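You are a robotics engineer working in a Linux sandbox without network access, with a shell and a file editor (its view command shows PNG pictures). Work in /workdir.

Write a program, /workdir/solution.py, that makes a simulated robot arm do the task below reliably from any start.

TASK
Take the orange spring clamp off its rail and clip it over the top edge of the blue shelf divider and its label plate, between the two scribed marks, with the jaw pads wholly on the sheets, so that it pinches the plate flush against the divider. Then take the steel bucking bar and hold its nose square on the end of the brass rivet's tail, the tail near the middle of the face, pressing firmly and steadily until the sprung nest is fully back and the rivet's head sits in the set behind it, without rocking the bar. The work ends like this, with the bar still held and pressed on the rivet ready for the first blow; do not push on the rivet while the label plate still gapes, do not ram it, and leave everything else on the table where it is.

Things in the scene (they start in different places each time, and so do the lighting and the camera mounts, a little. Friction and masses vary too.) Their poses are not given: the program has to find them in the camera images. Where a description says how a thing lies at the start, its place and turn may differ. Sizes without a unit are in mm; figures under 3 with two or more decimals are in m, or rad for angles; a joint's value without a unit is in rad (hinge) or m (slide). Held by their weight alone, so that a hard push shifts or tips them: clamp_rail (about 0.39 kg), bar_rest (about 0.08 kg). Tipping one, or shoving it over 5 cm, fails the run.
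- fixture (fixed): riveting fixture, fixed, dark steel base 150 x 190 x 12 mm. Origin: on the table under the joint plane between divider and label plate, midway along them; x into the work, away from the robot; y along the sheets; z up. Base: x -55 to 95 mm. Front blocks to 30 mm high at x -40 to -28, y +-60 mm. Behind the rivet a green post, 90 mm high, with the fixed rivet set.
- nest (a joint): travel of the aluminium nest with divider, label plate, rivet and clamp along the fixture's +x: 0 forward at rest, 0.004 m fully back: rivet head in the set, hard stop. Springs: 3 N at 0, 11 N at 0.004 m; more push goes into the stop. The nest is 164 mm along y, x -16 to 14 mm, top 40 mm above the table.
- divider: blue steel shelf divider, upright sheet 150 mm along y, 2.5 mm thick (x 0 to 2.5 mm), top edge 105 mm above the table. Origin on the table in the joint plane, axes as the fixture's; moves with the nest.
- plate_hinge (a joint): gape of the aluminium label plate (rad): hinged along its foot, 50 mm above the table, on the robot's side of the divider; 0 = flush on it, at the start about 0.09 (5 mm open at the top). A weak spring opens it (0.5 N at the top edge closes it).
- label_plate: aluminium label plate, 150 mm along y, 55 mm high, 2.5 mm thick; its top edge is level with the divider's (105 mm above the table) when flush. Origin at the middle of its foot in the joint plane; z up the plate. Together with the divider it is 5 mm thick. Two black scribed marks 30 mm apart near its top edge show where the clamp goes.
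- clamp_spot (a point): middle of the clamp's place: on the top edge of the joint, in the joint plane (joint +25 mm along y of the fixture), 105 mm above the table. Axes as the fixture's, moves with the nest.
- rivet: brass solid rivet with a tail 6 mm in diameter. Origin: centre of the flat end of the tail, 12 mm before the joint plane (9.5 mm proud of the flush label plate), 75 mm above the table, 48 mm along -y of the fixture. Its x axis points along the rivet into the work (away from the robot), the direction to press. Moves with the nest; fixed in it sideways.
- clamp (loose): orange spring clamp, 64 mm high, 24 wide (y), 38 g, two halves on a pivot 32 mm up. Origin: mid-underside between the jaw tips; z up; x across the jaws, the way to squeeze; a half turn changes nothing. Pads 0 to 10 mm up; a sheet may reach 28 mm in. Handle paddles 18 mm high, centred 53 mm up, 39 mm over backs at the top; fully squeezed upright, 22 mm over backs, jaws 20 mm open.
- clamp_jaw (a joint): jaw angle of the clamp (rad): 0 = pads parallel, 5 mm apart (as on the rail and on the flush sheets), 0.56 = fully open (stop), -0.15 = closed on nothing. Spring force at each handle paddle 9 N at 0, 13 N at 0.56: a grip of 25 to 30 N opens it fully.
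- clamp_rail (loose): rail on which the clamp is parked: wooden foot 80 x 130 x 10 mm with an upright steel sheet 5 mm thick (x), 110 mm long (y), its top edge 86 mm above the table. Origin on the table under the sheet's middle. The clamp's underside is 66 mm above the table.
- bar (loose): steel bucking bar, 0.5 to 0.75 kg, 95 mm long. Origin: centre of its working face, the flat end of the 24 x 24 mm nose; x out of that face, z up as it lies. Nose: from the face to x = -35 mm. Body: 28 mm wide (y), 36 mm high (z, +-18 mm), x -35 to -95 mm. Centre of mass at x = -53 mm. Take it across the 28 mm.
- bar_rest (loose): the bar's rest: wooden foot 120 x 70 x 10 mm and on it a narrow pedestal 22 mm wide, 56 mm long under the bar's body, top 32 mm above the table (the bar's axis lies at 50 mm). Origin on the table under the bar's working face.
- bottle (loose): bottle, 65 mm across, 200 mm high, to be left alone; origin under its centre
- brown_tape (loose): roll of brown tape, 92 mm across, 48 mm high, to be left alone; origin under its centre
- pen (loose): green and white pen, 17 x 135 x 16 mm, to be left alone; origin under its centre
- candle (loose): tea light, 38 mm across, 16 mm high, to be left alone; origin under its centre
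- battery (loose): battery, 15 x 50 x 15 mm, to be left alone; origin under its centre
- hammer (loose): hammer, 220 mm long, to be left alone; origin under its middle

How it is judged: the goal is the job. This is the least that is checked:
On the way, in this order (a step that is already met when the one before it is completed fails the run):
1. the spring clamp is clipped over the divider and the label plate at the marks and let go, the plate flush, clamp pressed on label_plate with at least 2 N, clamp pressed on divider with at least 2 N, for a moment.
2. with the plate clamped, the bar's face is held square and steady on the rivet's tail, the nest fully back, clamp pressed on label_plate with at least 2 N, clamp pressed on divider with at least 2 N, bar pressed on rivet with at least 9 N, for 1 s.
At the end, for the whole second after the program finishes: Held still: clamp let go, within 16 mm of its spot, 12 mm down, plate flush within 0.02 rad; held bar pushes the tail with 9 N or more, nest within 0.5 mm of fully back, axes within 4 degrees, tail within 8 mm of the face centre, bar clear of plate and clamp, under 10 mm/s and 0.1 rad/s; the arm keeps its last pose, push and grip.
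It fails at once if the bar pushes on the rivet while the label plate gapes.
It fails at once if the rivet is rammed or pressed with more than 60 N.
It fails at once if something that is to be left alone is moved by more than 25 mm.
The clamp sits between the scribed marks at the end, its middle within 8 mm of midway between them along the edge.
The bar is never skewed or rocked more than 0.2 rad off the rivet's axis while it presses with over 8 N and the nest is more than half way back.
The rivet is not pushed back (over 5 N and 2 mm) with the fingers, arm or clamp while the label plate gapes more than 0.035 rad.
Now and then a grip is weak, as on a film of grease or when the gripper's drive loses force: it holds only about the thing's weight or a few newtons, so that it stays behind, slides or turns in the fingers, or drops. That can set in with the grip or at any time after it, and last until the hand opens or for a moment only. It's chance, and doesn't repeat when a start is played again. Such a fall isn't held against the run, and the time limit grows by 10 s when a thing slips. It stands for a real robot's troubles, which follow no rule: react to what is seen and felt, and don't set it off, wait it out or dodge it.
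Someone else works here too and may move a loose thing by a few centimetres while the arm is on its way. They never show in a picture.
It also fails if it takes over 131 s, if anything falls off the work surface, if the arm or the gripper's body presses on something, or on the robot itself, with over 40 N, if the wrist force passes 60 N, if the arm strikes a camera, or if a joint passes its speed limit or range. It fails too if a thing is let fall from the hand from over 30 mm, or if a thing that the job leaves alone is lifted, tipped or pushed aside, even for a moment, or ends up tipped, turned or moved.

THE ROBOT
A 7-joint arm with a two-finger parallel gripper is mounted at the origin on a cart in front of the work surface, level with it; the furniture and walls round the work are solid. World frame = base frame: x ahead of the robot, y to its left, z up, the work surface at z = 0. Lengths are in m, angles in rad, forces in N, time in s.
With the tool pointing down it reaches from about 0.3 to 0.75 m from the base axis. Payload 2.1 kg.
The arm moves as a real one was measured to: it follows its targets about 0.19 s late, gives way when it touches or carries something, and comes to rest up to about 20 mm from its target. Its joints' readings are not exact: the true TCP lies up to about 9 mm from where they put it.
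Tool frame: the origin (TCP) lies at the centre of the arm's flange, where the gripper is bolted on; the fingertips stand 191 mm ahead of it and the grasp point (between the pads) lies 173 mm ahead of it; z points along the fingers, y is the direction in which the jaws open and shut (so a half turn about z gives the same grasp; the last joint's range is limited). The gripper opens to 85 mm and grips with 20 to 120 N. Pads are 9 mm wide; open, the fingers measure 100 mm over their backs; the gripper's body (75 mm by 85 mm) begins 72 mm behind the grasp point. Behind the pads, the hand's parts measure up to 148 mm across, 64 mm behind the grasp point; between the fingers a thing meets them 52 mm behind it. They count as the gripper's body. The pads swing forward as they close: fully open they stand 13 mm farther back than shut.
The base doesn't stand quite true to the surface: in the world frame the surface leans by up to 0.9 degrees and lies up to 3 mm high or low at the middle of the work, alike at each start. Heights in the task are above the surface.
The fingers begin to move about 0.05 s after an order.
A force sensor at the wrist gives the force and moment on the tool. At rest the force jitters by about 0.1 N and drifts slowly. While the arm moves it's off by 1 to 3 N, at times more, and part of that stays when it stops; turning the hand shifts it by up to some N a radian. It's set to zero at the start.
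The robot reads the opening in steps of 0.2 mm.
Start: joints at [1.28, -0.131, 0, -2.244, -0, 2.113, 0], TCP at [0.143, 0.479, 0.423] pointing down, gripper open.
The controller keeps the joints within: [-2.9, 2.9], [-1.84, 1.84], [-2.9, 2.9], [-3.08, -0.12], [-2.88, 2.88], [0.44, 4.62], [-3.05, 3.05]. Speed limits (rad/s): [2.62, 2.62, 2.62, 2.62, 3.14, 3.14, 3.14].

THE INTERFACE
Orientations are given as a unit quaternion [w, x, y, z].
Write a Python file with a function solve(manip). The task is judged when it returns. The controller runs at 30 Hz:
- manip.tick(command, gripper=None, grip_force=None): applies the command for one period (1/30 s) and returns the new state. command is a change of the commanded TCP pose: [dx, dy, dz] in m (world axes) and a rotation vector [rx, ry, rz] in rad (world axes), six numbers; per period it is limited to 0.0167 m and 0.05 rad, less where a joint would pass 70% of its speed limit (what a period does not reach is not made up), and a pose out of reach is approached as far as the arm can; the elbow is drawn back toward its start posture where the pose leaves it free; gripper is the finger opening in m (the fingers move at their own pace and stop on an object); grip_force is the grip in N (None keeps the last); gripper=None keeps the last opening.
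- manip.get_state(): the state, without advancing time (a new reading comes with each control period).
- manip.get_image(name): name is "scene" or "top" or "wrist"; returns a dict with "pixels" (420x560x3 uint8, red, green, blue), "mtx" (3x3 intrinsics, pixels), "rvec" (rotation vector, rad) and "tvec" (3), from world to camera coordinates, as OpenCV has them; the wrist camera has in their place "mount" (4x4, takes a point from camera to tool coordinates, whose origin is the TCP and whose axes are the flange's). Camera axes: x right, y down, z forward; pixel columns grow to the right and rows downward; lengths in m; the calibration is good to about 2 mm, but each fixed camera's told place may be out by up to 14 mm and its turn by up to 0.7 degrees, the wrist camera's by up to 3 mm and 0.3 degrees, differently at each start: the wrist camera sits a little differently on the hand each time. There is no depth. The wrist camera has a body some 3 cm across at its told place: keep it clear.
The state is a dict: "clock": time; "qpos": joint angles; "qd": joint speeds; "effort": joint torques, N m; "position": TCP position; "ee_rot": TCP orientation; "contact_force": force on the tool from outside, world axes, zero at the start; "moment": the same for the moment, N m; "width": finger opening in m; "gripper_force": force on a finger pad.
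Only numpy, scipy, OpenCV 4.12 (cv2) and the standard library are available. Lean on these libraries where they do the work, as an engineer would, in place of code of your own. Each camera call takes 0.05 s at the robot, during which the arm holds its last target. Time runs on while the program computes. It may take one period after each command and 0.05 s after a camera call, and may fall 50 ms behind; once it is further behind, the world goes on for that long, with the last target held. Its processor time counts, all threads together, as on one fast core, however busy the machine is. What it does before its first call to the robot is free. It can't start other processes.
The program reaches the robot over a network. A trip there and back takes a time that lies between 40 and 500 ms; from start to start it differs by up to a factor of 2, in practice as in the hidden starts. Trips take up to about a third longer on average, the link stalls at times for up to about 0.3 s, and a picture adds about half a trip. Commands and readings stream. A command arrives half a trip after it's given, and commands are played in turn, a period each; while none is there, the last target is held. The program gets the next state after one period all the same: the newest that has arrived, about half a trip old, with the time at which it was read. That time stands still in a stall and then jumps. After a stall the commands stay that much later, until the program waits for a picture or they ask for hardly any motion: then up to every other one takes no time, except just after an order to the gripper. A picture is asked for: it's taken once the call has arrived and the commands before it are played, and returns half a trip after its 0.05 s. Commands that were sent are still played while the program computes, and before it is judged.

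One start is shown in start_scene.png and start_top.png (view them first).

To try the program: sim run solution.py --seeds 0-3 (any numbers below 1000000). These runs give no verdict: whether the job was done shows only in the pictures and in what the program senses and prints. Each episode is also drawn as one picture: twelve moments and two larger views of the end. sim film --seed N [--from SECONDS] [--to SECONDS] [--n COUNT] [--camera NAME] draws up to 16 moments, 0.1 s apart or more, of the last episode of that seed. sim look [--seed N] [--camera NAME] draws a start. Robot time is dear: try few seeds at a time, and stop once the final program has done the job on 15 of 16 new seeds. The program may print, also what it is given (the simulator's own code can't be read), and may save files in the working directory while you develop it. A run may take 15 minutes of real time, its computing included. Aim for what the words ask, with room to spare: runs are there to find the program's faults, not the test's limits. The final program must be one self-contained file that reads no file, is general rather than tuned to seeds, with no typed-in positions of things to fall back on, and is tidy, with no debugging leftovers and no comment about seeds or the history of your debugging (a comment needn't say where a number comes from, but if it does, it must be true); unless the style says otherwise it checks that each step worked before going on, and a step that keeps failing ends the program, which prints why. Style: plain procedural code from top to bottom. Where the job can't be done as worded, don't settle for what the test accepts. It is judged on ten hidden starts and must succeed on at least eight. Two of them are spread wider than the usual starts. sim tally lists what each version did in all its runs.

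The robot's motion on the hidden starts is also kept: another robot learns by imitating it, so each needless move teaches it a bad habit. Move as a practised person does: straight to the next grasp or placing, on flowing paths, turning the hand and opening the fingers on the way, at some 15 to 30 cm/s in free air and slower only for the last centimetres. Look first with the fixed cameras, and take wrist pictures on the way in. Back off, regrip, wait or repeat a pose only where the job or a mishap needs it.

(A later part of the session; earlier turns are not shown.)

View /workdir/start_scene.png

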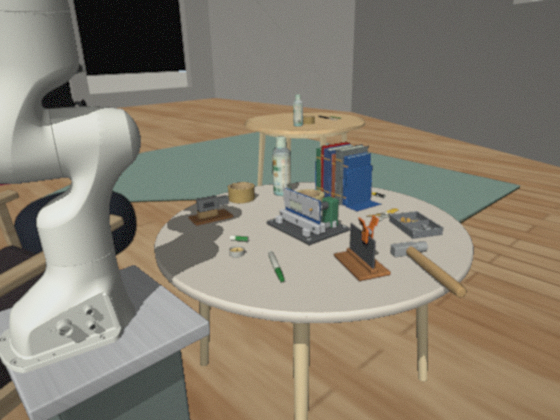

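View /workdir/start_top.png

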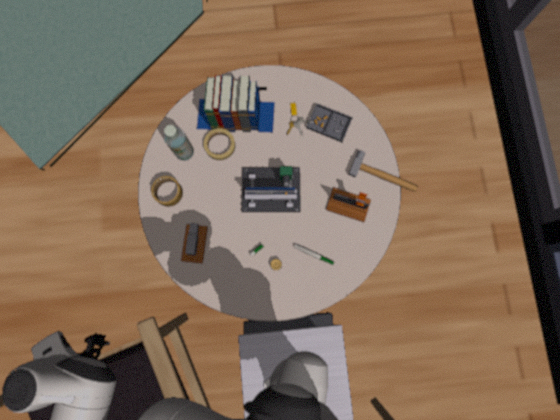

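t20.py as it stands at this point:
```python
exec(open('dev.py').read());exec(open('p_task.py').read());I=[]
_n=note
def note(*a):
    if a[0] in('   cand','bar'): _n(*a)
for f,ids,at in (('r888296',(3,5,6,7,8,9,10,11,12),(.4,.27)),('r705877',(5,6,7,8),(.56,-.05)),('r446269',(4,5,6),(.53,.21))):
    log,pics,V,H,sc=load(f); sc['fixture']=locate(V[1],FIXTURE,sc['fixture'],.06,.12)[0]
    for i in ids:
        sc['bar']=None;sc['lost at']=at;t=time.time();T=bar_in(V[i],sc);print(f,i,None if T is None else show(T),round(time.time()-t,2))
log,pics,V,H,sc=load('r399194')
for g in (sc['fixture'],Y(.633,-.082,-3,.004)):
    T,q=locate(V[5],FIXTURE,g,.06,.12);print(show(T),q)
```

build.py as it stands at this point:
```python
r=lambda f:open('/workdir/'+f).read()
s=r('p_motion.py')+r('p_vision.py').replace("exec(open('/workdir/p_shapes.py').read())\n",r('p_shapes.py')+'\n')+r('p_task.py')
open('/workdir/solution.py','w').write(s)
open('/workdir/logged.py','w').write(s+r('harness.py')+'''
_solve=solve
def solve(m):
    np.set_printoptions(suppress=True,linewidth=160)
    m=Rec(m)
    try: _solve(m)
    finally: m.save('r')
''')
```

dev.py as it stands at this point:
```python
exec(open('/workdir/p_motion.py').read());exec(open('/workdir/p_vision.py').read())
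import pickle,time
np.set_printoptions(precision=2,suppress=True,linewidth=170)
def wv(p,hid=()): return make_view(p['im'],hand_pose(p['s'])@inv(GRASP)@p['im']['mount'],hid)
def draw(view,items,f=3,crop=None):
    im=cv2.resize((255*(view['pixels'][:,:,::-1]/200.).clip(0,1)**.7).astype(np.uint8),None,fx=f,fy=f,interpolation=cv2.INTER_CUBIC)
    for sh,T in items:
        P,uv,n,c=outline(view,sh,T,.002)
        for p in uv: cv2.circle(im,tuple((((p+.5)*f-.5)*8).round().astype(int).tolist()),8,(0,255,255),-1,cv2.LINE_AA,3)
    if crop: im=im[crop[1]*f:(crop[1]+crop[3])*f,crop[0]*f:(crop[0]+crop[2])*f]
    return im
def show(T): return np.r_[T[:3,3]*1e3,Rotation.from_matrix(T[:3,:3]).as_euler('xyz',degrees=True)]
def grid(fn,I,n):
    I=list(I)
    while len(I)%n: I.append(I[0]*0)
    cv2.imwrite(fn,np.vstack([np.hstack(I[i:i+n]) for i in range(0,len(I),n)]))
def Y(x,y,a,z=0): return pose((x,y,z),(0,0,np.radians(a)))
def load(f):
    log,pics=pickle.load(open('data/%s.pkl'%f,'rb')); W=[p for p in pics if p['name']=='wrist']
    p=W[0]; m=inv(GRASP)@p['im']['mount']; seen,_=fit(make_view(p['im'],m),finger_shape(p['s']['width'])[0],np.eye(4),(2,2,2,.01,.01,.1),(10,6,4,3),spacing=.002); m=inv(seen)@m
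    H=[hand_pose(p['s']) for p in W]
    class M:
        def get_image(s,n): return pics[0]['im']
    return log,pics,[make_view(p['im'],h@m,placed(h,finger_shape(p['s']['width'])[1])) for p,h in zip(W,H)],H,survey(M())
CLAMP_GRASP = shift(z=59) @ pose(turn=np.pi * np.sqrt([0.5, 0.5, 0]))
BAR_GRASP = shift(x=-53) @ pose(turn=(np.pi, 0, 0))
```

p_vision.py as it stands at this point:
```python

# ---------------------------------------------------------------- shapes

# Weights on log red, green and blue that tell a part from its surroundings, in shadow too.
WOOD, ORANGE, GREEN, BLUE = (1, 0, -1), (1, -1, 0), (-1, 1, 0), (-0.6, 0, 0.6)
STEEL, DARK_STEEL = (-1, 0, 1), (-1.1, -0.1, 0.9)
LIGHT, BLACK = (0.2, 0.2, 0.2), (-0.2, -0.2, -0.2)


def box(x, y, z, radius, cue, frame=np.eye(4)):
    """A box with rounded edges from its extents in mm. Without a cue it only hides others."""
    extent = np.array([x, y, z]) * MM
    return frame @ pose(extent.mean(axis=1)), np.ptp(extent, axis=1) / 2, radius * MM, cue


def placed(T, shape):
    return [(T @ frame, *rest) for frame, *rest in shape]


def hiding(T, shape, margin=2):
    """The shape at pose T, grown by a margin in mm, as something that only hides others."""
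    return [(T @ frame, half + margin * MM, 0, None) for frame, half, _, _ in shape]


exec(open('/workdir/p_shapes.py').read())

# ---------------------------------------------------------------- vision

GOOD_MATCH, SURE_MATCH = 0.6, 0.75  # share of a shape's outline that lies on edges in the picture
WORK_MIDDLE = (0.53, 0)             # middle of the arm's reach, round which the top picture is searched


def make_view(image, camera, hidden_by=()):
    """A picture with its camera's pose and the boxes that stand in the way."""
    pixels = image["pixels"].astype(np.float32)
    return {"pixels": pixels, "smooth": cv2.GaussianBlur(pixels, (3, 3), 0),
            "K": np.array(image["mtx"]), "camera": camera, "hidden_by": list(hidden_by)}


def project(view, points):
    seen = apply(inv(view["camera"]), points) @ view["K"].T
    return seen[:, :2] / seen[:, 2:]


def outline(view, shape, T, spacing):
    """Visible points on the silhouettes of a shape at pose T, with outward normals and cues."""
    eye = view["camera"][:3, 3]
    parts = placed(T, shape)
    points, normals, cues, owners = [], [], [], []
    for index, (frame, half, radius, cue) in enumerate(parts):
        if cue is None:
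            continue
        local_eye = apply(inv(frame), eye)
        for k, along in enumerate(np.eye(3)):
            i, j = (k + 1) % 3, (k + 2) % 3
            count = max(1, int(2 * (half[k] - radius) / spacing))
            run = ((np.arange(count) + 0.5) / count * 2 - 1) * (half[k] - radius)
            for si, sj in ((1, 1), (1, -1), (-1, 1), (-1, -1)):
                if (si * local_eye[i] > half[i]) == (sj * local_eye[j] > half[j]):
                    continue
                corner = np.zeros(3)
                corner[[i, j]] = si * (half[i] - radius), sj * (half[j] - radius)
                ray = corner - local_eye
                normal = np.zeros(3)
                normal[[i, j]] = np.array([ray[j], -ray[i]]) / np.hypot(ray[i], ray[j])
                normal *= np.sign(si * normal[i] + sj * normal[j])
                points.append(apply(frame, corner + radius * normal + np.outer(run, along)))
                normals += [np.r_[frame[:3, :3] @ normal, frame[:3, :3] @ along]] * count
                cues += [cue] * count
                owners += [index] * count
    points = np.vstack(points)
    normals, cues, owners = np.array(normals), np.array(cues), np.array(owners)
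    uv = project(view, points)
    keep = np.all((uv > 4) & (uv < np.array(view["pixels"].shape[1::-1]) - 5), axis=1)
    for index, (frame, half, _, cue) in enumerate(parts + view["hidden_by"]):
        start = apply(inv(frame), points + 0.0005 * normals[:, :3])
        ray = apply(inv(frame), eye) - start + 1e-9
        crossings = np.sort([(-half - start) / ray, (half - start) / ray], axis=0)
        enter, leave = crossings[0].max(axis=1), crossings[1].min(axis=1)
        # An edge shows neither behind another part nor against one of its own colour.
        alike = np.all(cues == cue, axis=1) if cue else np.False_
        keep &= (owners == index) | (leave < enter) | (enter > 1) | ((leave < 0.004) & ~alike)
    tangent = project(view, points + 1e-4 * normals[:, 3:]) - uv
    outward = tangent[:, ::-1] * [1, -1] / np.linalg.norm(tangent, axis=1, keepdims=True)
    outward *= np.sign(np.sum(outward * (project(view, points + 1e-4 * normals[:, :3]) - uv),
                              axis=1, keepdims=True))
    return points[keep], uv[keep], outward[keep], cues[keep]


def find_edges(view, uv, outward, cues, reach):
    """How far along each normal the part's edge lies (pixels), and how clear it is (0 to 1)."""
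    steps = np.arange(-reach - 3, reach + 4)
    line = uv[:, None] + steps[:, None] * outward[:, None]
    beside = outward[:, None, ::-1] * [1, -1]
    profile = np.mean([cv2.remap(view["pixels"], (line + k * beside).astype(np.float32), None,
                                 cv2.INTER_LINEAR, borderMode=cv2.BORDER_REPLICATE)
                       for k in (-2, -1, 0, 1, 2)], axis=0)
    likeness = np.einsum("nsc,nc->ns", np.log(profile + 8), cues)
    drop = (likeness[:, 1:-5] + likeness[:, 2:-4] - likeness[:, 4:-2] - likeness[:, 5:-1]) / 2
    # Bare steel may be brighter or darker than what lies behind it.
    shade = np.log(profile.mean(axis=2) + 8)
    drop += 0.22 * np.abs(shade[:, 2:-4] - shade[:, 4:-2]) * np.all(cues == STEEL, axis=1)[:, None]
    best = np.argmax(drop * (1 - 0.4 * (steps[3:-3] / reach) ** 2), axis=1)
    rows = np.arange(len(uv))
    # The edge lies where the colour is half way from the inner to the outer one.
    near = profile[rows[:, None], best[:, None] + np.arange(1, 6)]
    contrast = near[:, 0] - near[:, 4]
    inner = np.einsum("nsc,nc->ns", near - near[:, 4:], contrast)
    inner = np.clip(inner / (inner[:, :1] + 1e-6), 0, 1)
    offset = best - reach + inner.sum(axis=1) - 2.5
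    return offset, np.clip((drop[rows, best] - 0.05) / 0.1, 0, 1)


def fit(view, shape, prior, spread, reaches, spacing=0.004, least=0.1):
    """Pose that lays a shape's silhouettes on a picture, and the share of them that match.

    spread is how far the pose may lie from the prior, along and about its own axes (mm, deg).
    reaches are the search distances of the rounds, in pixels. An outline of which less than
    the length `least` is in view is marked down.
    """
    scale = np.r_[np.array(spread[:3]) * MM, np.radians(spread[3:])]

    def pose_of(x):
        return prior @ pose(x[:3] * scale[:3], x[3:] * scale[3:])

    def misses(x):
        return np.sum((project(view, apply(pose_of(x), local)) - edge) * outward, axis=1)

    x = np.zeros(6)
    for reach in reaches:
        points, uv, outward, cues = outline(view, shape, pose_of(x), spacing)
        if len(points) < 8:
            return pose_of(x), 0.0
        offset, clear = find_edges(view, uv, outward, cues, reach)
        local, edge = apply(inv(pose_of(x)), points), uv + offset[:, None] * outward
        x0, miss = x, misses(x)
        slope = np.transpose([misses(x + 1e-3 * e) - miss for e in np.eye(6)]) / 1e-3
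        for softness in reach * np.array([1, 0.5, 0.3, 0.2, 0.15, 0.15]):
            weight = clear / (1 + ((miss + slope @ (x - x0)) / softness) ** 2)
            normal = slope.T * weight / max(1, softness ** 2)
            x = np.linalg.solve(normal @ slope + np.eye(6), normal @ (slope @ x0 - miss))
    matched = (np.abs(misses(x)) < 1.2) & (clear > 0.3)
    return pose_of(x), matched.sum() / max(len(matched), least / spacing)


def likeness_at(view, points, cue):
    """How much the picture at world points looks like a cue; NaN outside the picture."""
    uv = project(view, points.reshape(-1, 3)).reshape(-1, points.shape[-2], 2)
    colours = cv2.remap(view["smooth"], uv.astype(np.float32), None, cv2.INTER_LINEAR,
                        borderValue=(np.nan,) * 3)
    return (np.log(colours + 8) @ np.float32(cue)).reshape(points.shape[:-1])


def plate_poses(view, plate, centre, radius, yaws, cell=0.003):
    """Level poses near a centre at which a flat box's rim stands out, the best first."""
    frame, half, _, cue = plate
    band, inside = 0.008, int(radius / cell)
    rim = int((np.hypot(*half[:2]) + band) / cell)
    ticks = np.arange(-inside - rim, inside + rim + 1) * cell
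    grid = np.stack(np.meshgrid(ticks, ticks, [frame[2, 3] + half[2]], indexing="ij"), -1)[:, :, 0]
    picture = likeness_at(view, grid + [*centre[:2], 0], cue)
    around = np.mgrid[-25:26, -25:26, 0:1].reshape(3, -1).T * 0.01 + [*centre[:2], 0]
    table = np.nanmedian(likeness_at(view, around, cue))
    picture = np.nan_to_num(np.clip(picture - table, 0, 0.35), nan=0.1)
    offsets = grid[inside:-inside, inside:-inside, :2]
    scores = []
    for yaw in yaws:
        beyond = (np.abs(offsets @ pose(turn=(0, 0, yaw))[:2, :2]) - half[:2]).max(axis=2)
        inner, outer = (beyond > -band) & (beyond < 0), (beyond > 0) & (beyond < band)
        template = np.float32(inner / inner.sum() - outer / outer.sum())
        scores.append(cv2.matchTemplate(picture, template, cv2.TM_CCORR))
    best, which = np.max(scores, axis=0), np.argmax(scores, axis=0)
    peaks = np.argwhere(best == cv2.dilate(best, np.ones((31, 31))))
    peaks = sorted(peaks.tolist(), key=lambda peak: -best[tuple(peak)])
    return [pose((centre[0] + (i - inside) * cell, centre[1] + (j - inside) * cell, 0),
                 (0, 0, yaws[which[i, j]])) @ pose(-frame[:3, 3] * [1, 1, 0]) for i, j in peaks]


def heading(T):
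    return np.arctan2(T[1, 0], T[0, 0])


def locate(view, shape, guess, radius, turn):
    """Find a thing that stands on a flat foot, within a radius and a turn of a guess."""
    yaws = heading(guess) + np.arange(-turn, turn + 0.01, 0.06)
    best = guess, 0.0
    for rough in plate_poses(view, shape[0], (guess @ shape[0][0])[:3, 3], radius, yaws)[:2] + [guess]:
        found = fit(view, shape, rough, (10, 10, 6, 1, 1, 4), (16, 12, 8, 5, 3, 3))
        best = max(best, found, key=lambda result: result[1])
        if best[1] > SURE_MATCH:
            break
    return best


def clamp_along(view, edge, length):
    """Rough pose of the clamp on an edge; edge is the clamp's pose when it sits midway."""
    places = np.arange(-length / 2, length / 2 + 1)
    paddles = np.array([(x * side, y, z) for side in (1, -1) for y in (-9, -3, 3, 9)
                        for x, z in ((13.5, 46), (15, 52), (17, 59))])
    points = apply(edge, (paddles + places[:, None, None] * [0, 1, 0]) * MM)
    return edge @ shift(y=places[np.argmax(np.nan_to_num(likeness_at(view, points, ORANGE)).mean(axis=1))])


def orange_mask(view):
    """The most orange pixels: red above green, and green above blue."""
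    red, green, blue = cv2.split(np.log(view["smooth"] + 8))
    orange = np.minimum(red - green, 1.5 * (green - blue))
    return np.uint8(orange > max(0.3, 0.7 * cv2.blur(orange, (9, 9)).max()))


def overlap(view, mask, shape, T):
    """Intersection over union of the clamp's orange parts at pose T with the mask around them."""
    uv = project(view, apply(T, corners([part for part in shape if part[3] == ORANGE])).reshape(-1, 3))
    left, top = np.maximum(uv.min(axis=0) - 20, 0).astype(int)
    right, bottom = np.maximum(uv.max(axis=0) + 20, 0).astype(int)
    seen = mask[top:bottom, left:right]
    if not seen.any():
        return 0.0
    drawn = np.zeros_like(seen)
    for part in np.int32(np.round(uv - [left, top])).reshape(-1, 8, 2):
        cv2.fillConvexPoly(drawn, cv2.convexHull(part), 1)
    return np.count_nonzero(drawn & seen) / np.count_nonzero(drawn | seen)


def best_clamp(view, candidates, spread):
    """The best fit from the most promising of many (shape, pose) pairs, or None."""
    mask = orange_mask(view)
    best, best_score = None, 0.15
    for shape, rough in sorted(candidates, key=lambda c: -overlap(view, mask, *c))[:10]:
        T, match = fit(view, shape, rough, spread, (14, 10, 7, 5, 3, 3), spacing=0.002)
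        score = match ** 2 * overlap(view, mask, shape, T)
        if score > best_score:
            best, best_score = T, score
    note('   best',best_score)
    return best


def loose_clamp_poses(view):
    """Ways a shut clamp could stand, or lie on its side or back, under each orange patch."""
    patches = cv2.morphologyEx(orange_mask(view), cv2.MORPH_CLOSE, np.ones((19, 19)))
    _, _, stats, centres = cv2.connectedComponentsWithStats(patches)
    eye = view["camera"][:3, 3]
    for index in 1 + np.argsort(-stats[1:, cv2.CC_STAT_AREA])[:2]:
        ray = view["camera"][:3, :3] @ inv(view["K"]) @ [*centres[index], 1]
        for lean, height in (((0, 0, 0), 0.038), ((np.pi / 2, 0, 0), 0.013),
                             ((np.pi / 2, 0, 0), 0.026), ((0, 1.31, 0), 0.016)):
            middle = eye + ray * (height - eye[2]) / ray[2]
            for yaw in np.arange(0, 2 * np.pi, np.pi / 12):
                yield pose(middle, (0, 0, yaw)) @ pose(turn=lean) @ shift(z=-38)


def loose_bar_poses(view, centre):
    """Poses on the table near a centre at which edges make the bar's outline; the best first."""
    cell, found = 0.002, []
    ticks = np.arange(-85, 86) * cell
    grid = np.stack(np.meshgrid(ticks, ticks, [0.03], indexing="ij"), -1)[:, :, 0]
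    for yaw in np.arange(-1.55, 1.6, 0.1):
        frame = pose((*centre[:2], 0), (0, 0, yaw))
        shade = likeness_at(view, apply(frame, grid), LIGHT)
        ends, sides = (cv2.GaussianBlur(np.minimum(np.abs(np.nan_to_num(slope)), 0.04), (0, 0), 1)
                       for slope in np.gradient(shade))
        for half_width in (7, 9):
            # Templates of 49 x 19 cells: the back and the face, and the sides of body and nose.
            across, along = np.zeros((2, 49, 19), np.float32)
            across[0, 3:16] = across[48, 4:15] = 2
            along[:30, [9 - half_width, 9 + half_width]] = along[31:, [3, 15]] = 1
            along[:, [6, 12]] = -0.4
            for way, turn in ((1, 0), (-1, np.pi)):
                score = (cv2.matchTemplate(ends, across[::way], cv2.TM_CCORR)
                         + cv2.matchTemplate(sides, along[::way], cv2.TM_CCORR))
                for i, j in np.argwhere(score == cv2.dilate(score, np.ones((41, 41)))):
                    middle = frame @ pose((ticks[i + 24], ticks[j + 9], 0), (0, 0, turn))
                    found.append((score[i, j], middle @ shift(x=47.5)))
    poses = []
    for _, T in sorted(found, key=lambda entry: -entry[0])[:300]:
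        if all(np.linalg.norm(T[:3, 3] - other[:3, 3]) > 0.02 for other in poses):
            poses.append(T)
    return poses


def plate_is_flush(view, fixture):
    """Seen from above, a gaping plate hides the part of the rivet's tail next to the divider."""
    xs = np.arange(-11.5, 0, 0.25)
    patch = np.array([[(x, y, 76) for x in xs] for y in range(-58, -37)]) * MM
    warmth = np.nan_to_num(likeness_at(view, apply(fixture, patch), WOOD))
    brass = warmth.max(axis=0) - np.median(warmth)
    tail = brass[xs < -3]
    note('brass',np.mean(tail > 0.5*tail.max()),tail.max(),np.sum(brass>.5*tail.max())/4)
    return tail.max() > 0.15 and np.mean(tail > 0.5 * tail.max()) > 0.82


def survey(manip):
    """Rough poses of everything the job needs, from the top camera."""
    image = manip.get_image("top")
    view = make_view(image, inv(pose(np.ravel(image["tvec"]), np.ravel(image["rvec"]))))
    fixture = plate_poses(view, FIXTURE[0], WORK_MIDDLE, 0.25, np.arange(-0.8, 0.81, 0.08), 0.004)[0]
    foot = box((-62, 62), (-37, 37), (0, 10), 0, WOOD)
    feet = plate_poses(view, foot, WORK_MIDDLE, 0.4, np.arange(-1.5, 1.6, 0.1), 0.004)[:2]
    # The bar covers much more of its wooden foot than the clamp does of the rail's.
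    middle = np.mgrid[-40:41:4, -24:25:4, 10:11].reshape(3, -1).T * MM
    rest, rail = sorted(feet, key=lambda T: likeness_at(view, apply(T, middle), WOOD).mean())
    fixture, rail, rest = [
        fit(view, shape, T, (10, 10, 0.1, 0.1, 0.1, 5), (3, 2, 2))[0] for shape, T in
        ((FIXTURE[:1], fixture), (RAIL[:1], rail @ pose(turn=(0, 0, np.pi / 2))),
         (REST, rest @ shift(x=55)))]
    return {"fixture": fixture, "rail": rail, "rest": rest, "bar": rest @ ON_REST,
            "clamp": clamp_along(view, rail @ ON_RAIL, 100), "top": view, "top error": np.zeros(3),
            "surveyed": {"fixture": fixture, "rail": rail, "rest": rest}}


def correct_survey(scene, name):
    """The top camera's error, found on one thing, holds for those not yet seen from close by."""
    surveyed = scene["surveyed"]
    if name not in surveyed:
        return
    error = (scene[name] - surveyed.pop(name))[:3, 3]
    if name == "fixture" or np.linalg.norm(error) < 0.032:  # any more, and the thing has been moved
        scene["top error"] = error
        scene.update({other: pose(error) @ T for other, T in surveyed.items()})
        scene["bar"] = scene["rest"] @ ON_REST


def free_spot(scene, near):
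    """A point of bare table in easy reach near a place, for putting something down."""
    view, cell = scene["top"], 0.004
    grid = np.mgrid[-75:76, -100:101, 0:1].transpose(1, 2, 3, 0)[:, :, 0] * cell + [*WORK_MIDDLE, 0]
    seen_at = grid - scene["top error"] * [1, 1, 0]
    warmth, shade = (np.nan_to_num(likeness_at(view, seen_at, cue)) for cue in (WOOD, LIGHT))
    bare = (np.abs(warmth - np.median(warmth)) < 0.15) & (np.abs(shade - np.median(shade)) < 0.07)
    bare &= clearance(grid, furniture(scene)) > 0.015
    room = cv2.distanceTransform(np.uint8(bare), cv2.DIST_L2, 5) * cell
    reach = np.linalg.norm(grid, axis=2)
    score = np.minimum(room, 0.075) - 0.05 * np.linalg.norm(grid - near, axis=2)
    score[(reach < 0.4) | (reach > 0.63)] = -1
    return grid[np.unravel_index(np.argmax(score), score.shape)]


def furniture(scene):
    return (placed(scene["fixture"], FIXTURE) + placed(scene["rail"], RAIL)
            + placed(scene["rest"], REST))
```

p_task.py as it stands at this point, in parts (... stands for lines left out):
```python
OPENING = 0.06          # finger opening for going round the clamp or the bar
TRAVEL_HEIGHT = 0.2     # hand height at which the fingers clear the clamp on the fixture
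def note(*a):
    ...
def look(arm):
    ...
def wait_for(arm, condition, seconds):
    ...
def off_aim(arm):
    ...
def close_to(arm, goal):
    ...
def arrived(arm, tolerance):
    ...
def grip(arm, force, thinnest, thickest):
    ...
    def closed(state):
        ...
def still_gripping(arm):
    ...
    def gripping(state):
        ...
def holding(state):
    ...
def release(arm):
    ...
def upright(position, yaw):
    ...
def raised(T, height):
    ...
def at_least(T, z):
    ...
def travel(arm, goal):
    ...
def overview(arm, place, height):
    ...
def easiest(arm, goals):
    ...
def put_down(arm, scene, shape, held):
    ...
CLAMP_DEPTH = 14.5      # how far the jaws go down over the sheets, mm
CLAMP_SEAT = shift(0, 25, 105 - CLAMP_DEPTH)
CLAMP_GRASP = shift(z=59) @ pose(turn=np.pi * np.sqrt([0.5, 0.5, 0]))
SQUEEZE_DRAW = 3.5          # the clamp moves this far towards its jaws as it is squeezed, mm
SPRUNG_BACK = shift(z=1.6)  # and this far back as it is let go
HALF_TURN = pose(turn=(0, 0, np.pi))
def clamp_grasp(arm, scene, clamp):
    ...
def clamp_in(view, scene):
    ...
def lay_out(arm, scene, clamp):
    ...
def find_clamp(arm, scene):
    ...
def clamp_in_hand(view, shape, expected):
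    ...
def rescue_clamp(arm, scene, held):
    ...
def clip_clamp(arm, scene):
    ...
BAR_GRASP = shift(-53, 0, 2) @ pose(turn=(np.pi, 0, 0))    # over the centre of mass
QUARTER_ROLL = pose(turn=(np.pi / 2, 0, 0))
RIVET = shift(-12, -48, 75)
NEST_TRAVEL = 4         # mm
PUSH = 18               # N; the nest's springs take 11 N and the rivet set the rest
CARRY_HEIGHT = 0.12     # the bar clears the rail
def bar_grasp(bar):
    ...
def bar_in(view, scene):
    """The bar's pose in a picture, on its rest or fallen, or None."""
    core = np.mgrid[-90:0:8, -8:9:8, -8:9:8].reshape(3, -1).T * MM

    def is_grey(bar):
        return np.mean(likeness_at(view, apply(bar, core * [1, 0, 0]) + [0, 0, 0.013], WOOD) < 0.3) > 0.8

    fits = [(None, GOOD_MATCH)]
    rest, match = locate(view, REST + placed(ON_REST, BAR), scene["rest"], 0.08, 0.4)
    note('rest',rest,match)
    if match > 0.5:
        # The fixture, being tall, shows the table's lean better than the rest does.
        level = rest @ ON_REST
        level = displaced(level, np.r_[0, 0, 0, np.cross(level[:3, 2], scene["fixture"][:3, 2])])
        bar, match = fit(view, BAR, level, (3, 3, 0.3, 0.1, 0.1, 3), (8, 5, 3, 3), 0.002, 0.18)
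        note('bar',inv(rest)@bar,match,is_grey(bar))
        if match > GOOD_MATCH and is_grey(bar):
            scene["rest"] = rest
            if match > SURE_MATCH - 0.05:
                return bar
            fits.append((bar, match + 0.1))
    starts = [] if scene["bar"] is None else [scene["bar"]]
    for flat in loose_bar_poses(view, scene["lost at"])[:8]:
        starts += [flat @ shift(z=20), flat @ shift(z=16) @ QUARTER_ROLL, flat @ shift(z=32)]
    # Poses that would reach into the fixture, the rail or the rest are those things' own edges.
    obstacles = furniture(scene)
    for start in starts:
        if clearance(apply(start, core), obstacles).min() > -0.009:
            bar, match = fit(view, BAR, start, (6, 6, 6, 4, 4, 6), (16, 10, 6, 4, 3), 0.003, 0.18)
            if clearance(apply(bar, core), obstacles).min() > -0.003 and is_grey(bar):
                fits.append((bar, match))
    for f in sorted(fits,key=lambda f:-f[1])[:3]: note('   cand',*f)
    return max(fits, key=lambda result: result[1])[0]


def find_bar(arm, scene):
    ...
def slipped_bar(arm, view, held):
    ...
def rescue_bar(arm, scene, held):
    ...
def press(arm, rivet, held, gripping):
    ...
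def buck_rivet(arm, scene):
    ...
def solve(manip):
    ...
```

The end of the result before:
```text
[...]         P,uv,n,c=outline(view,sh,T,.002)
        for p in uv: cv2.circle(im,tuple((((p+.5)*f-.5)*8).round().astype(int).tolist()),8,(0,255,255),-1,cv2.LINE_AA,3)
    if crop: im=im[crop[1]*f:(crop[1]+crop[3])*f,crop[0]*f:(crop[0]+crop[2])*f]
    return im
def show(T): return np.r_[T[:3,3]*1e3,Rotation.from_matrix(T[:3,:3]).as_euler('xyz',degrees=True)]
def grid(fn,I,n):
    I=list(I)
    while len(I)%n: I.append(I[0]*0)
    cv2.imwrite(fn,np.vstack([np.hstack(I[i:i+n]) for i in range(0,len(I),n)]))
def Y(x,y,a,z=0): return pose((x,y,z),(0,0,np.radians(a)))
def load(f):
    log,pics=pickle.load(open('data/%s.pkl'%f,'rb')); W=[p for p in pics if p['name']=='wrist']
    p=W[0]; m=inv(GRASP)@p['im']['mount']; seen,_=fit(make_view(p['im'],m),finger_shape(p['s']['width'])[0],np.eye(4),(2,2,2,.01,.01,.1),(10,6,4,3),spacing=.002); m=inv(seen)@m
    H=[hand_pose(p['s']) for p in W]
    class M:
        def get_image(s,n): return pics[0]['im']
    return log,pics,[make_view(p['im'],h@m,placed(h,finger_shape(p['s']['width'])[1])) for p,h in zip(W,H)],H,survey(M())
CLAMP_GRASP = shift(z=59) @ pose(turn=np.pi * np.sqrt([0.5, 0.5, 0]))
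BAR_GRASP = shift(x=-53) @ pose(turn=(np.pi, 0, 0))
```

```bash
cd /workdir && python3 - <<'E'
s=open('p_vision.py').read()
s=s.replace("""                for i, j in np.argwhere(score == cv2.dilate(score, np.ones((41, 41)))):
""","""                for i, j in peaks(score, 41, 4):
""")
s=s.replace("""    peaks = np.argwhere(best == cv2.dilate(best, np.ones((31, 31))))
    peaks = sorted(peaks.tolist(), key=lambda peak: -best[tuple(peak)])
    return [pose((centre[0] + (i - inside) * cell, centre[1] + (j - inside) * cell, 0),
                 (0, 0, yaws[which[i, j]])) @ pose(-frame[:3, 3] * [1, 1, 0]) for i, j in peaks]
""","""    return [pose((centre[0] + (i - inside) * cell, centre[1] + (j - inside) * cell, 0),
                 (0, 0, yaws[which[i, j]])) @ pose(-frame[:3, 3] * [1, 1, 0])
            for i, j in peaks(best, 31, 2)]
""")
s=s.replace('''def plate_poses(view''','''def peaks(score, window, count):
    """Indices of the highest local maxima of a map, the highest first."""
    found = np.argwhere(score == cv2.dilate(score, np.ones((window, window))))
    return found[np.argsort(-score[tuple(found.T)])[:count]]


def plate_poses(view''')
s=s.replace('''"""Level poses near a centre at which a flat box's rim stands out, the best first."""''','''"""The two level poses near a centre at which a flat box's rim stands out most."""''')
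s=s.replace("radius, yaws)[:2] + [guess]","radius, yaws) + [guess]").replace("0.1), 0.004)[:2]","0.1), 0.004)")
open('p_vision.py','w').write(s)
E
cat > t21.py <<'E'
exec(open('dev.py').read());exec(open('p_task.py').read())
import glob
core = np.mgrid[-90:0:8, -8:9:8, -8:9:8].reshape(3, -1).T * MM
log,pics,V,H,sc=load('r888296')
v=V[5]
for flat in loose_bar_poses(v,(.4,.27))[:3]:
    bar,m=fit(v,BAR,flat@shift(z=20),(6, 6, 6, 4, 4, 6), (16, 10, 6, 4, 3), 0.003, 0.18)
    print(show(bar),m,likeness_at(v, apply(bar, core * [1, 0, 0]) + [0, 0, 0.013], WOOD)[::9],clearance(apply(bar, core), furniture(sc)).min())
cv2.imwrite('a.png',draw(v,[(BAR,bar)],2))
E
python3 t21.py; python3 t20.py
```

```text
[502.67 236.78  20.04   0.48  -0.37  -2.54] 0.05555555555555555 [0.72 0.74 0.76 0.71 0.71 0.74 0.76 0.76 0.74 0.74 0.76 0.74] 0.001438144153832482
[440.47 222.45  24.47   0.53   0.47 171.05] 0.36666666666666664 [ nan 0.13 0.74 0.75 0.75 0.03 0.03 0.08 0.02 0.03 0.02 0.07] -0.007376021724857469
[417.21 247.28  22.72  -0.39   0.64 174.36] 0.10227272727272728 [0.75 0.76 0.74 0.76 0.75 0.75 0.77 0.73 0.74 0.75 0.74 0.75] 0.004684125703160736
  bar [ 0.5 -1.1 49.8  1.3 -1.2 -1.3] 0.97 1.0
r888296 3 [533.11 213.77  53.26  -0.21  -0.88  -6.76] 0.08
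  bar [-0.5 -3.1 50.   0.4  0.2 -0.1] 0.36 0.0
     cand [315.7 281.7  16.4   0.1   1.4 170.7] 0.67
     cand [315.8 281.9  27.2   0.5  -2.2 170.3] 0.63
     cand None 0.6
r888296 5 [315.68 281.72  16.43   0.11   1.44 170.66] 0.78
  bar [ 0.5 -2.2 50.  -0.4 -0.6  0.9] 0.2 0.0
     cand [408.7 271.   20.7   1.6  -1.7  -6.6] 0.9
     cand [408.6 271.   21.1   1.6  -2.3  -6.6] 0.88
     cand None 0.6
r888296 6 [408.71 271.02  20.68   1.57  -1.72  -6.6 ] 0.79
  bar [ 0.3  1.6 50.1  4.3 -1.5  0.5] 0.26 0.0
     cand None 0.6
     cand [ 379.3  266.5   30.9   -6.9   -0.5 -179.9] 0.37
     cand [373.6 267.4  23.2  -2.9  -1.6 179.5] 0.21
r888296 7 None 0.74
  bar [ 0.1 -1.6 50.1 -3.1 -1.6 -0.2] 0.35 0.0
     cand None 0.6
r888296 8 None 0.77
  bar [ 0.   0.  50.  -0.3 -0.7  0. ] 0.0 0.0
     cand None 0.6
     cand [ 526.1  200.1   23.5   -0.4    1.8 -119.9] 0.02
     cand [575.8 277.5  22.1  -0.6   1.2  52.9] 0.0
r888296 9 None 0.73
  bar [ 0.  -0.2 50.  -0.7 -0.9  0.3] 0.27 0.0
     cand None 0.6
     cand [542.6 195.1  33.4   0.    0.6  -6.4] 0.22
     cand [552.3 159.8  24.6  90.3  -7.6   3.2] 0.2
r888296 10 None 0.6
  bar [ 0.4  1.5 50.1  4.1 -1.5  0.6] 0.29 0.0
     cand None 0.6
     cand [468.9 265.4  17.8  96.5   0.6  -5.6] 0.42
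     cand [470.3 266.   21.4   5.6  -3.   -2.1] 0.37
r888296 11 None 0.82
  bar [ 0.7 -4.2 50.  -0.4 -0.5  0.1] 0.31 0.0
     cand None 0.6
r888296 12 None 0.84
  bar [-2.8 -0.1 49.9 -0.8 -0.9  0.2] 0.29 0.0
     cand [585.9 -16.4  24.6  89.6  -4.5  16. ] 0.84
     cand [584.8 -18.9  43.3  -9.1  -4.7  16.2] 0.65
     cand None 0.6
r705877 5 [585.92 -16.44  24.6   89.63  -4.52  15.97] 0.74
  bar [ 0.4  0.  50.  -2.5 -1.5  0.4] 0.37 0.0
     cand [589.1 -16.2  23.5  89.   -2.9   9.8] 0.82
     cand [ 605.3 -121.    26.6    1.1    2.2  -80.4] 0.68
     cand None 0.6
r705877 6 [589.1  -16.22  23.53  89.01  -2.89   9.79] 0.83
  bar [ 0.5 -0.  50.  -2.5 -1.5  0.4] 0.28 0.0
     cand [588.9 -16.7  23.8  88.8  -3.3   9.8] 0.87
     cand None 0.6
     cand [ 494.7  -39.3   35.1   -1.7    0.  -168.1] 0.52
r705877 7 [588.86 -16.7   23.77  88.82  -3.26   9.81] 0.82
  bar [ 0.9  2.3 50.  -0.1 -1.1 -0.1] 0.27 0.0
     cand None 0.6
     cand [ 498.2  -41.    30.3   -1.3   -1.7 -167.6] 0.52
     cand [590.3 -16.   27.4 -14.1   0.7  12.1] 0.45
r705877 8 None 0.8
     cand [554.6 181.7  16.4  89.3  -0.5   3.8] 1.0
     cand None 0.6
     cand [554.1 181.7  20.3   1.7  -9.2   6.3] 0.54
r446269 4 [554.63 181.75  16.43  89.34  -0.46   3.81] 0.57
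  bar [ 0.4  0.5 50.   0.4 -1.3 -0.3] 0.37 0.0
     cand [556.7 182.4  18.   89.6   0.5   3.7] 0.98
     cand None 0.6
     cand [557.2 181.7  16.4  -1.2   4.4   0.6] 0.55
r446269 5 [556.71 182.39  18.03  89.65   0.47   3.68] 0.8
  bar [-0.   0.5 50.  -0.1 -0.7 -0.1] 0.04 0.0
     cand [556.7 182.5  17.1  89.8   0.    3.7] 0.99
     cand None 0.6
     cand [ 463.   170.5   18.    -3.7   -5.1 -173.2] 0.58
r446269 6 [556.72 182.49  17.05  89.84   0.01   3.73] 0.83
[630.95 -86.19   5.23  -0.64  -0.68  -1.94] 0.7816901408450704
[630.94 -86.14   5.31  -0.63  -0.68  -1.93] 0.7816901408450704
```

```bash
cd /workdir && cat > t21.py <<'E'
exec(open('dev.py').read());exec(open('p_task.py').read())
core = np.mgrid[-90:0:8, -8:9:8, -8:9:8].reshape(3, -1).T * MM
log,pics,V,H,sc=load('r888296')
v=V[5]
for flat in loose_bar_poses(v,(.4,.27))[:10]:
    bar,m=fit(v,BAR,flat@shift(z=20),(6, 6, 6, 4, 4, 6), (16, 10, 6, 4, 3), 0.003, 0.18)
    print(show(flat),show(bar),m,likeness_at(v, apply(bar, core * [1, 0, 0]) + [0, 0, 0.013], WOOD)[::9],clearance(apply(bar, core), furniture(sc)).min())
grid('a.png',[draw(V[i],[(BAR,Y(.4087,.271,-6.6,.0207))],2) for i in (5,7)],2)
E
python3 t21.py
```

View /workdir/a.png

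```text
[506.37 244.65   0.     0.     0.    -2.86] [502.67 236.78  20.04   0.48  -0.37  -2.54] 0.05555555555555555 [0.72 0.74 0.76 0.71 0.71 0.74 0.76 0.76 0.74 0.74 0.76 0.74] 0.001438144153832482
[432.77 226.54   0.     0.     0.   165.68] [440.47 222.45  24.47   0.53   0.47 171.05] 0.36666666666666664 [ nan 0.13 0.74 0.75 0.75 0.03 0.03 0.08 0.02 0.03 0.02 0.07] -0.007376021724857469
[411.48 249.4    0.     0.     0.   177.14] [417.21 247.28  22.72  -0.39   0.64 174.36] 0.10227272727272728 [0.75 0.76 0.74 0.76 0.75 0.75 0.77 0.73 0.74 0.75 0.74 0.75] 0.004684125703160736
[523.82 199.16   0.     0.     0.   -14.32] [536.09 211.15  23.98  -6.81   3.24  -5.76] 0.4666666666666667 [0.04 0.04 0.08 0.03 0.03 0.03 0.62 0.75 0.74 0.29 0.12  nan] -0.009072630923552805
[317.14 280.5    0.     0.     0.   171.41] [315.68 281.72  16.43   0.11   1.44 170.66] 0.67 [0.01 0.01 0.01 0.01 0.01 0.   0.01 0.   0.01 0.   0.01 0.01] 0.01553125204818772
[410.6  221.28   0.     0.     0.   148.49] [414.97 216.12  22.9   -0.03   0.54 148.3 ] 0.05 [ 0.   -0.05 -0.02 -0.01  0.05  0.06  0.04  0.05  0.05  0.06  0.05  0.73] -0.005547615857978892
[499.37 176.24   0.     0.     0.   -20.05] [503.94 173.8   22.51  -0.21   1.26 -17.81] 0.05 [ 0.71  0.14  0.05  0.04  0.06  0.04  0.04  0.06 -0.03 -0.01 -0.05 -0.02] -0.00023546997916017512
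[501.42 224.65   0.     0.     0.     8.59] [501.39 216.12  19.08  -6.97   0.01  -2.14] 0.4084507042253521 [0.76 0.74 0.28 0.4  0.11 0.03 0.06 0.1  0.07 0.06 0.04 0.39] -0.00983099127851993
[411.69 273.42   0.     0.     0.    -2.86] [409.57 268.85  22.72   1.29  -1.54  -7.05] 0.8837209302325582 [0.01 0.   0.   0.01 0.01 0.01 0.01 0.02 0.01 0.   0.01 0.05] 0.012686420817293535
[443.34 209.4    0.     0.     0.   125.57] [441.79 203.93  20.38  -0.64   0.35 124.94] 0.0 [ 0.03 -0.08 -0.05 -0.02 -0.03 -0.02  0.    0.05  0.05  0.05  0.04  0.05] -0.004604355510091963
```

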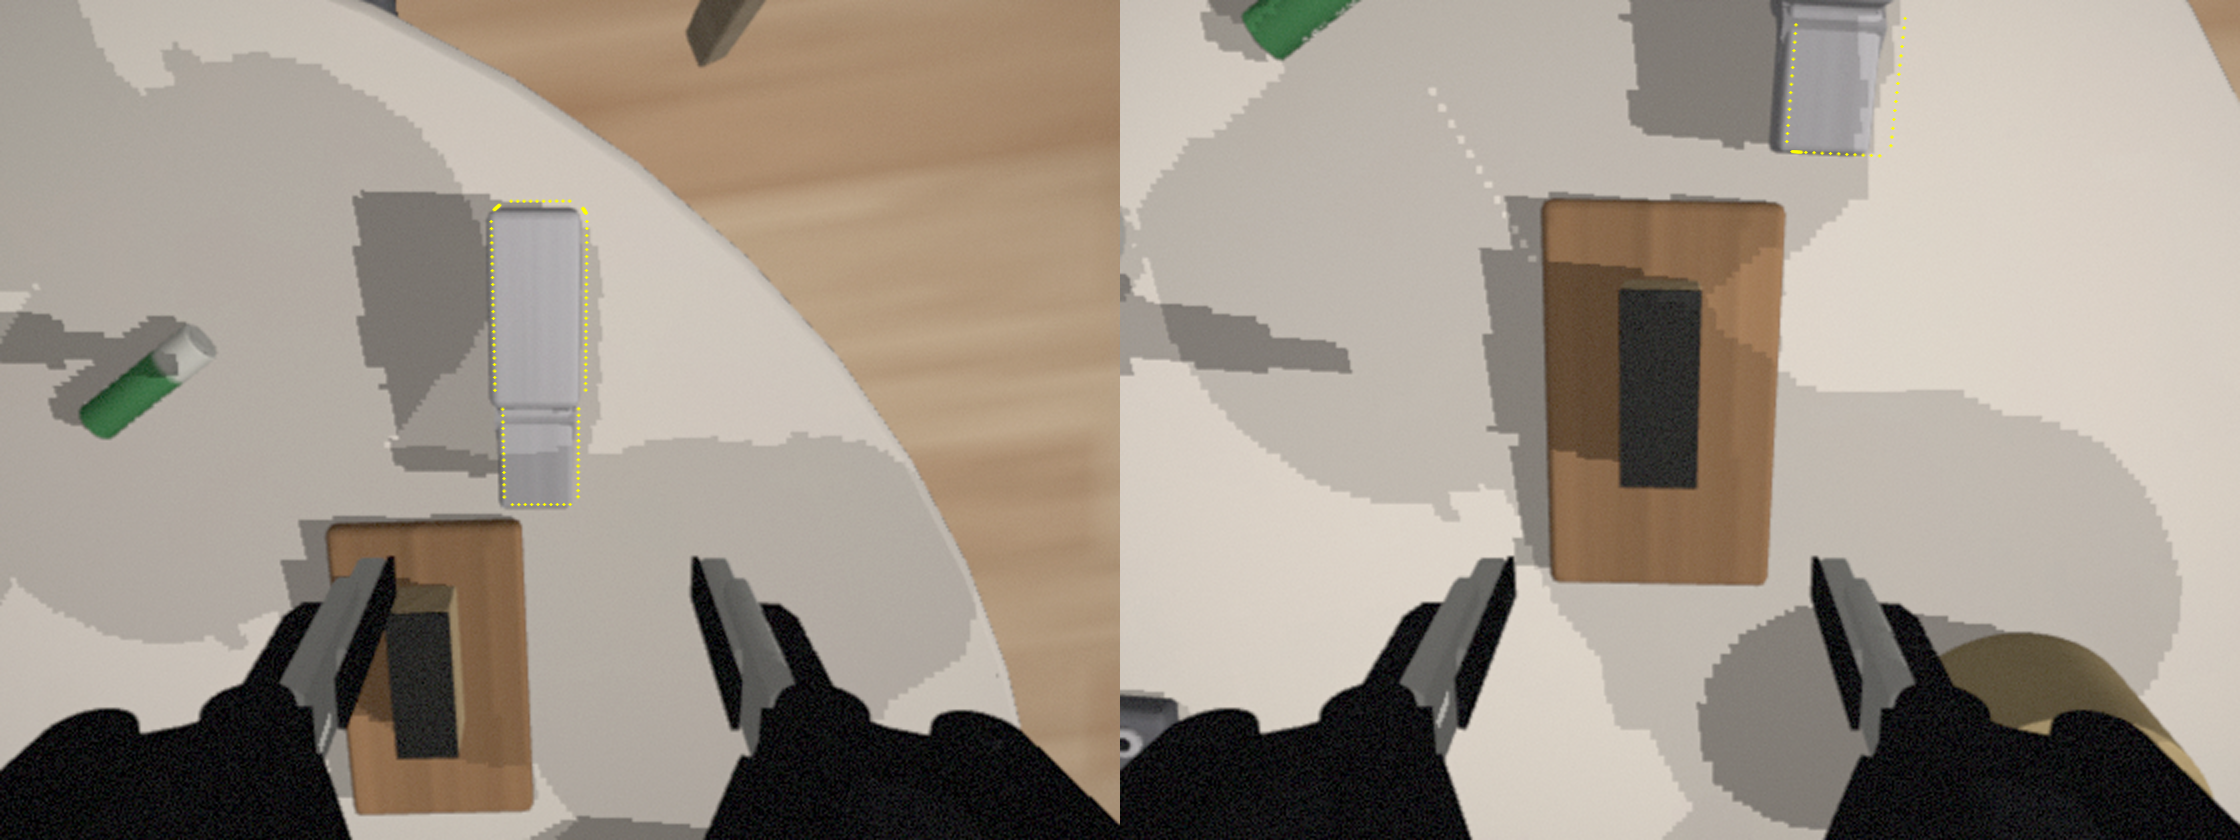

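```bash
cd /workdir && python3 - <<'E'
s=open('p_task.py').read()
s=s.replace("""    for flat in loose_bar_poses(view, scene["lost at"])[:8]:
""","""    flats = [flat for flat in loose_bar_poses(view, scene["lost at"]) if is_grey(flat @ shift(z=20))]
    for flat in flats[:8]:
""")
open('p_task.py','w').write(s)
E
python3 t20.py | grep -v -e cand -e '  bar'; python3 build.py; sim run logged.py --seeds 23-24 > o.txt; cat o.txt
```

```text
r888296 3 [533.11 213.77  53.26  -0.21  -0.88  -6.76] 0.06
r888296 5 [409.57 268.85  22.72   1.29  -1.54  -7.05] 0.71
r888296 6 [408.71 271.02  20.68   1.57  -1.72  -6.6 ] 0.81
r888296 7 None 0.91
r888296 8 None 0.94
r888296 9 None 0.82
r888296 10 None 0.5
r888296 11 None 0.9
r888296 12 None 0.93
r705877 5 [585.92 -16.44  24.6   89.63  -4.52  15.97] 0.7
r705877 6 [589.1  -16.22  23.53  89.01  -2.89   9.79] 0.81
r705877 7 [588.86 -16.7   23.77  88.82  -3.26   9.81] 0.74
r705877 8 None 0.68
r446269 4 [554.63 181.75  16.43  89.34  -0.46   3.81] 0.63
r446269 5 [556.71 182.39  18.03  89.65   0.47   3.68] 0.75
r446269 6 [556.72 182.49  17.05  89.84   0.01   3.73] 0.88
[630.95 -86.19   5.23  -0.64  -0.68  -1.94] 0.7816901408450704
[630.94 -86.14   5.31  -0.63  -0.68  -1.93] 0.7816901408450704
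seed 23: ran (29.52 s, 0.22 s of it while the program computed)
  peaks (forces smoothed over 0.04 s; joint_speed as a share of its limit): {'wrist_N': 20.89, 'joint_speed': 0.49}
  printed:
      mount [-0.7  0.2 -2.2  0.   0.  -0. ] 1.0
      rail [ 487.  -271.8   -0.6   -0.6   -0.3    8.2] 0.91
      clamp [  0.1 -10.1  65.8   0.5  -0.1   0. ] 0.99
      found [ 488.1 -281.1   65.3   -0.1   -0.4    8.2]
      grip 1.0 19.03 52.86 0.86 8.24
      grasp [ 0.1 -0.2  0.8 -0.   0.   0. ]
      held [-0.  -0.  -0.2  0.9 -0.5 -0.2] 0.9
      fixture [605.5 -64.4   2.3  -0.2  -0.9  -8.8] 0.95
      arrived [ 0.4  1.1 -0.7 -0.1 -0.2 -0. ] 12.98
      fixture [605.8 -63.6   2.3  -0.1  -0.8  -8.8] 0.81
      placed [ 1.   1.8 -0.5 -0.8  0.8 -0.1] 1.0
      brass 1.0 0.74 10.0
      rest [532.4 213.4   3.4  -1.6   0.3  -5.5] 0.84
      bar [ 0.5 -1.1 49.8  1.5 -1.1 -1.3] 0.97 1.0
      found [533.2 213.6  53.3  -0.1  -0.8  -6.8]
      grip 1.0 24.76 111.12 2.65 20.12
      grasp [ 2.2 -1.1 -0.9  0.2  0.5  0. ]
      weight 7.22
      held [-0.6  0.  -0.2  0.2 -0.1  0.1] 0.78
      fixture [-2.   2.3  0.1  0.   0.   0. ] 1.0
      held [-0.8 -0.  -0.3  0.1 -0.3  0. ] 0.69
      end 28.07 [ 6.8  0.3  1.3 -0.1 -0.5  0. ] [-20.38   0.04   1.2 ]
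    The clamp is on and the bar is pressed on the rivet.
    saved data/r888297.pkl
seed 24: ran (27.86 s, 0.33 s of it while the program computed)
  peaks (forces smoothed over 0.04 s; joint_speed as a share of its limit): {'wrist_N': 19.13, 'joint_speed': 0.47}
  printed:
      mount [-3.7  2.8  1.1 -0.  -0.  -0. ] 1.0
      rail [ 485.5 -277.6   -0.2    0.2    0.7  140.5] 0.84
      clamp [  0.  -15.2  65.8  -0.4   0.1   0.1] 0.92
      found [ 494.7 -265.1   65.6   -0.2    0.8  140.6]
      grip 1.0 19.18 52.3 1.27 7.88
      grasp [ 0.1  0.6  1.1 -0.1  0.1  0.1]
      held [-1.  -0.7 -0.2  0.6  1.2 -0.3] 0.97
      fixture [585.5 -30.7   2.2  -0.6  -1.1   1.2] 0.94
      arrived [ 0.1  0.4 -0.7  0.  -0.1 -0.1] 12.28
      fixture [585.7 -29.4   2.3  -0.5  -1.    1.3] 0.77
      placed [ 1.1  0.8 -0.8 -0.5  0.6 -0. ] 0.99
      brass 1.0 0.81 10.0
      rest [549.9 181.5   3.4   0.6  -1.3  -2.3] 0.86
      bar [-0.9 -0.1 49.9 -1.1  0.2  0.1] 0.83 1.0
      found [547.9 181.   53.4  -0.4  -1.   -2.2]
      grip 1.0 24.76 111.15 2.86 18.98
      grasp [ 2.5 -1.  -1.1  0.2  0.6  0. ]
      weight 5.58
      held [-0.2  0.2 -0.   0.1  0.2  0.2] 0.77
      fixture [-2.9  3.  -0.6 -0.1 -0.   0.2] 1.0
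      held [-0.3  0.5 -0.1  0.1  0.3  0.4] 0.7
      end 26.4 [ 6.4 -0.1  1.1 -0.2 -0.4  0. ] [-18.64   0.15   0.92]
    The clamp is on and the bar is pressed on the rivet.
    saved data/r387117.pkl
seed 23 drawn, picture: /workdir/pics/film_44_23.png
seed 24 drawn, picture: /workdir/pics/film_44_24.png
2 run
```

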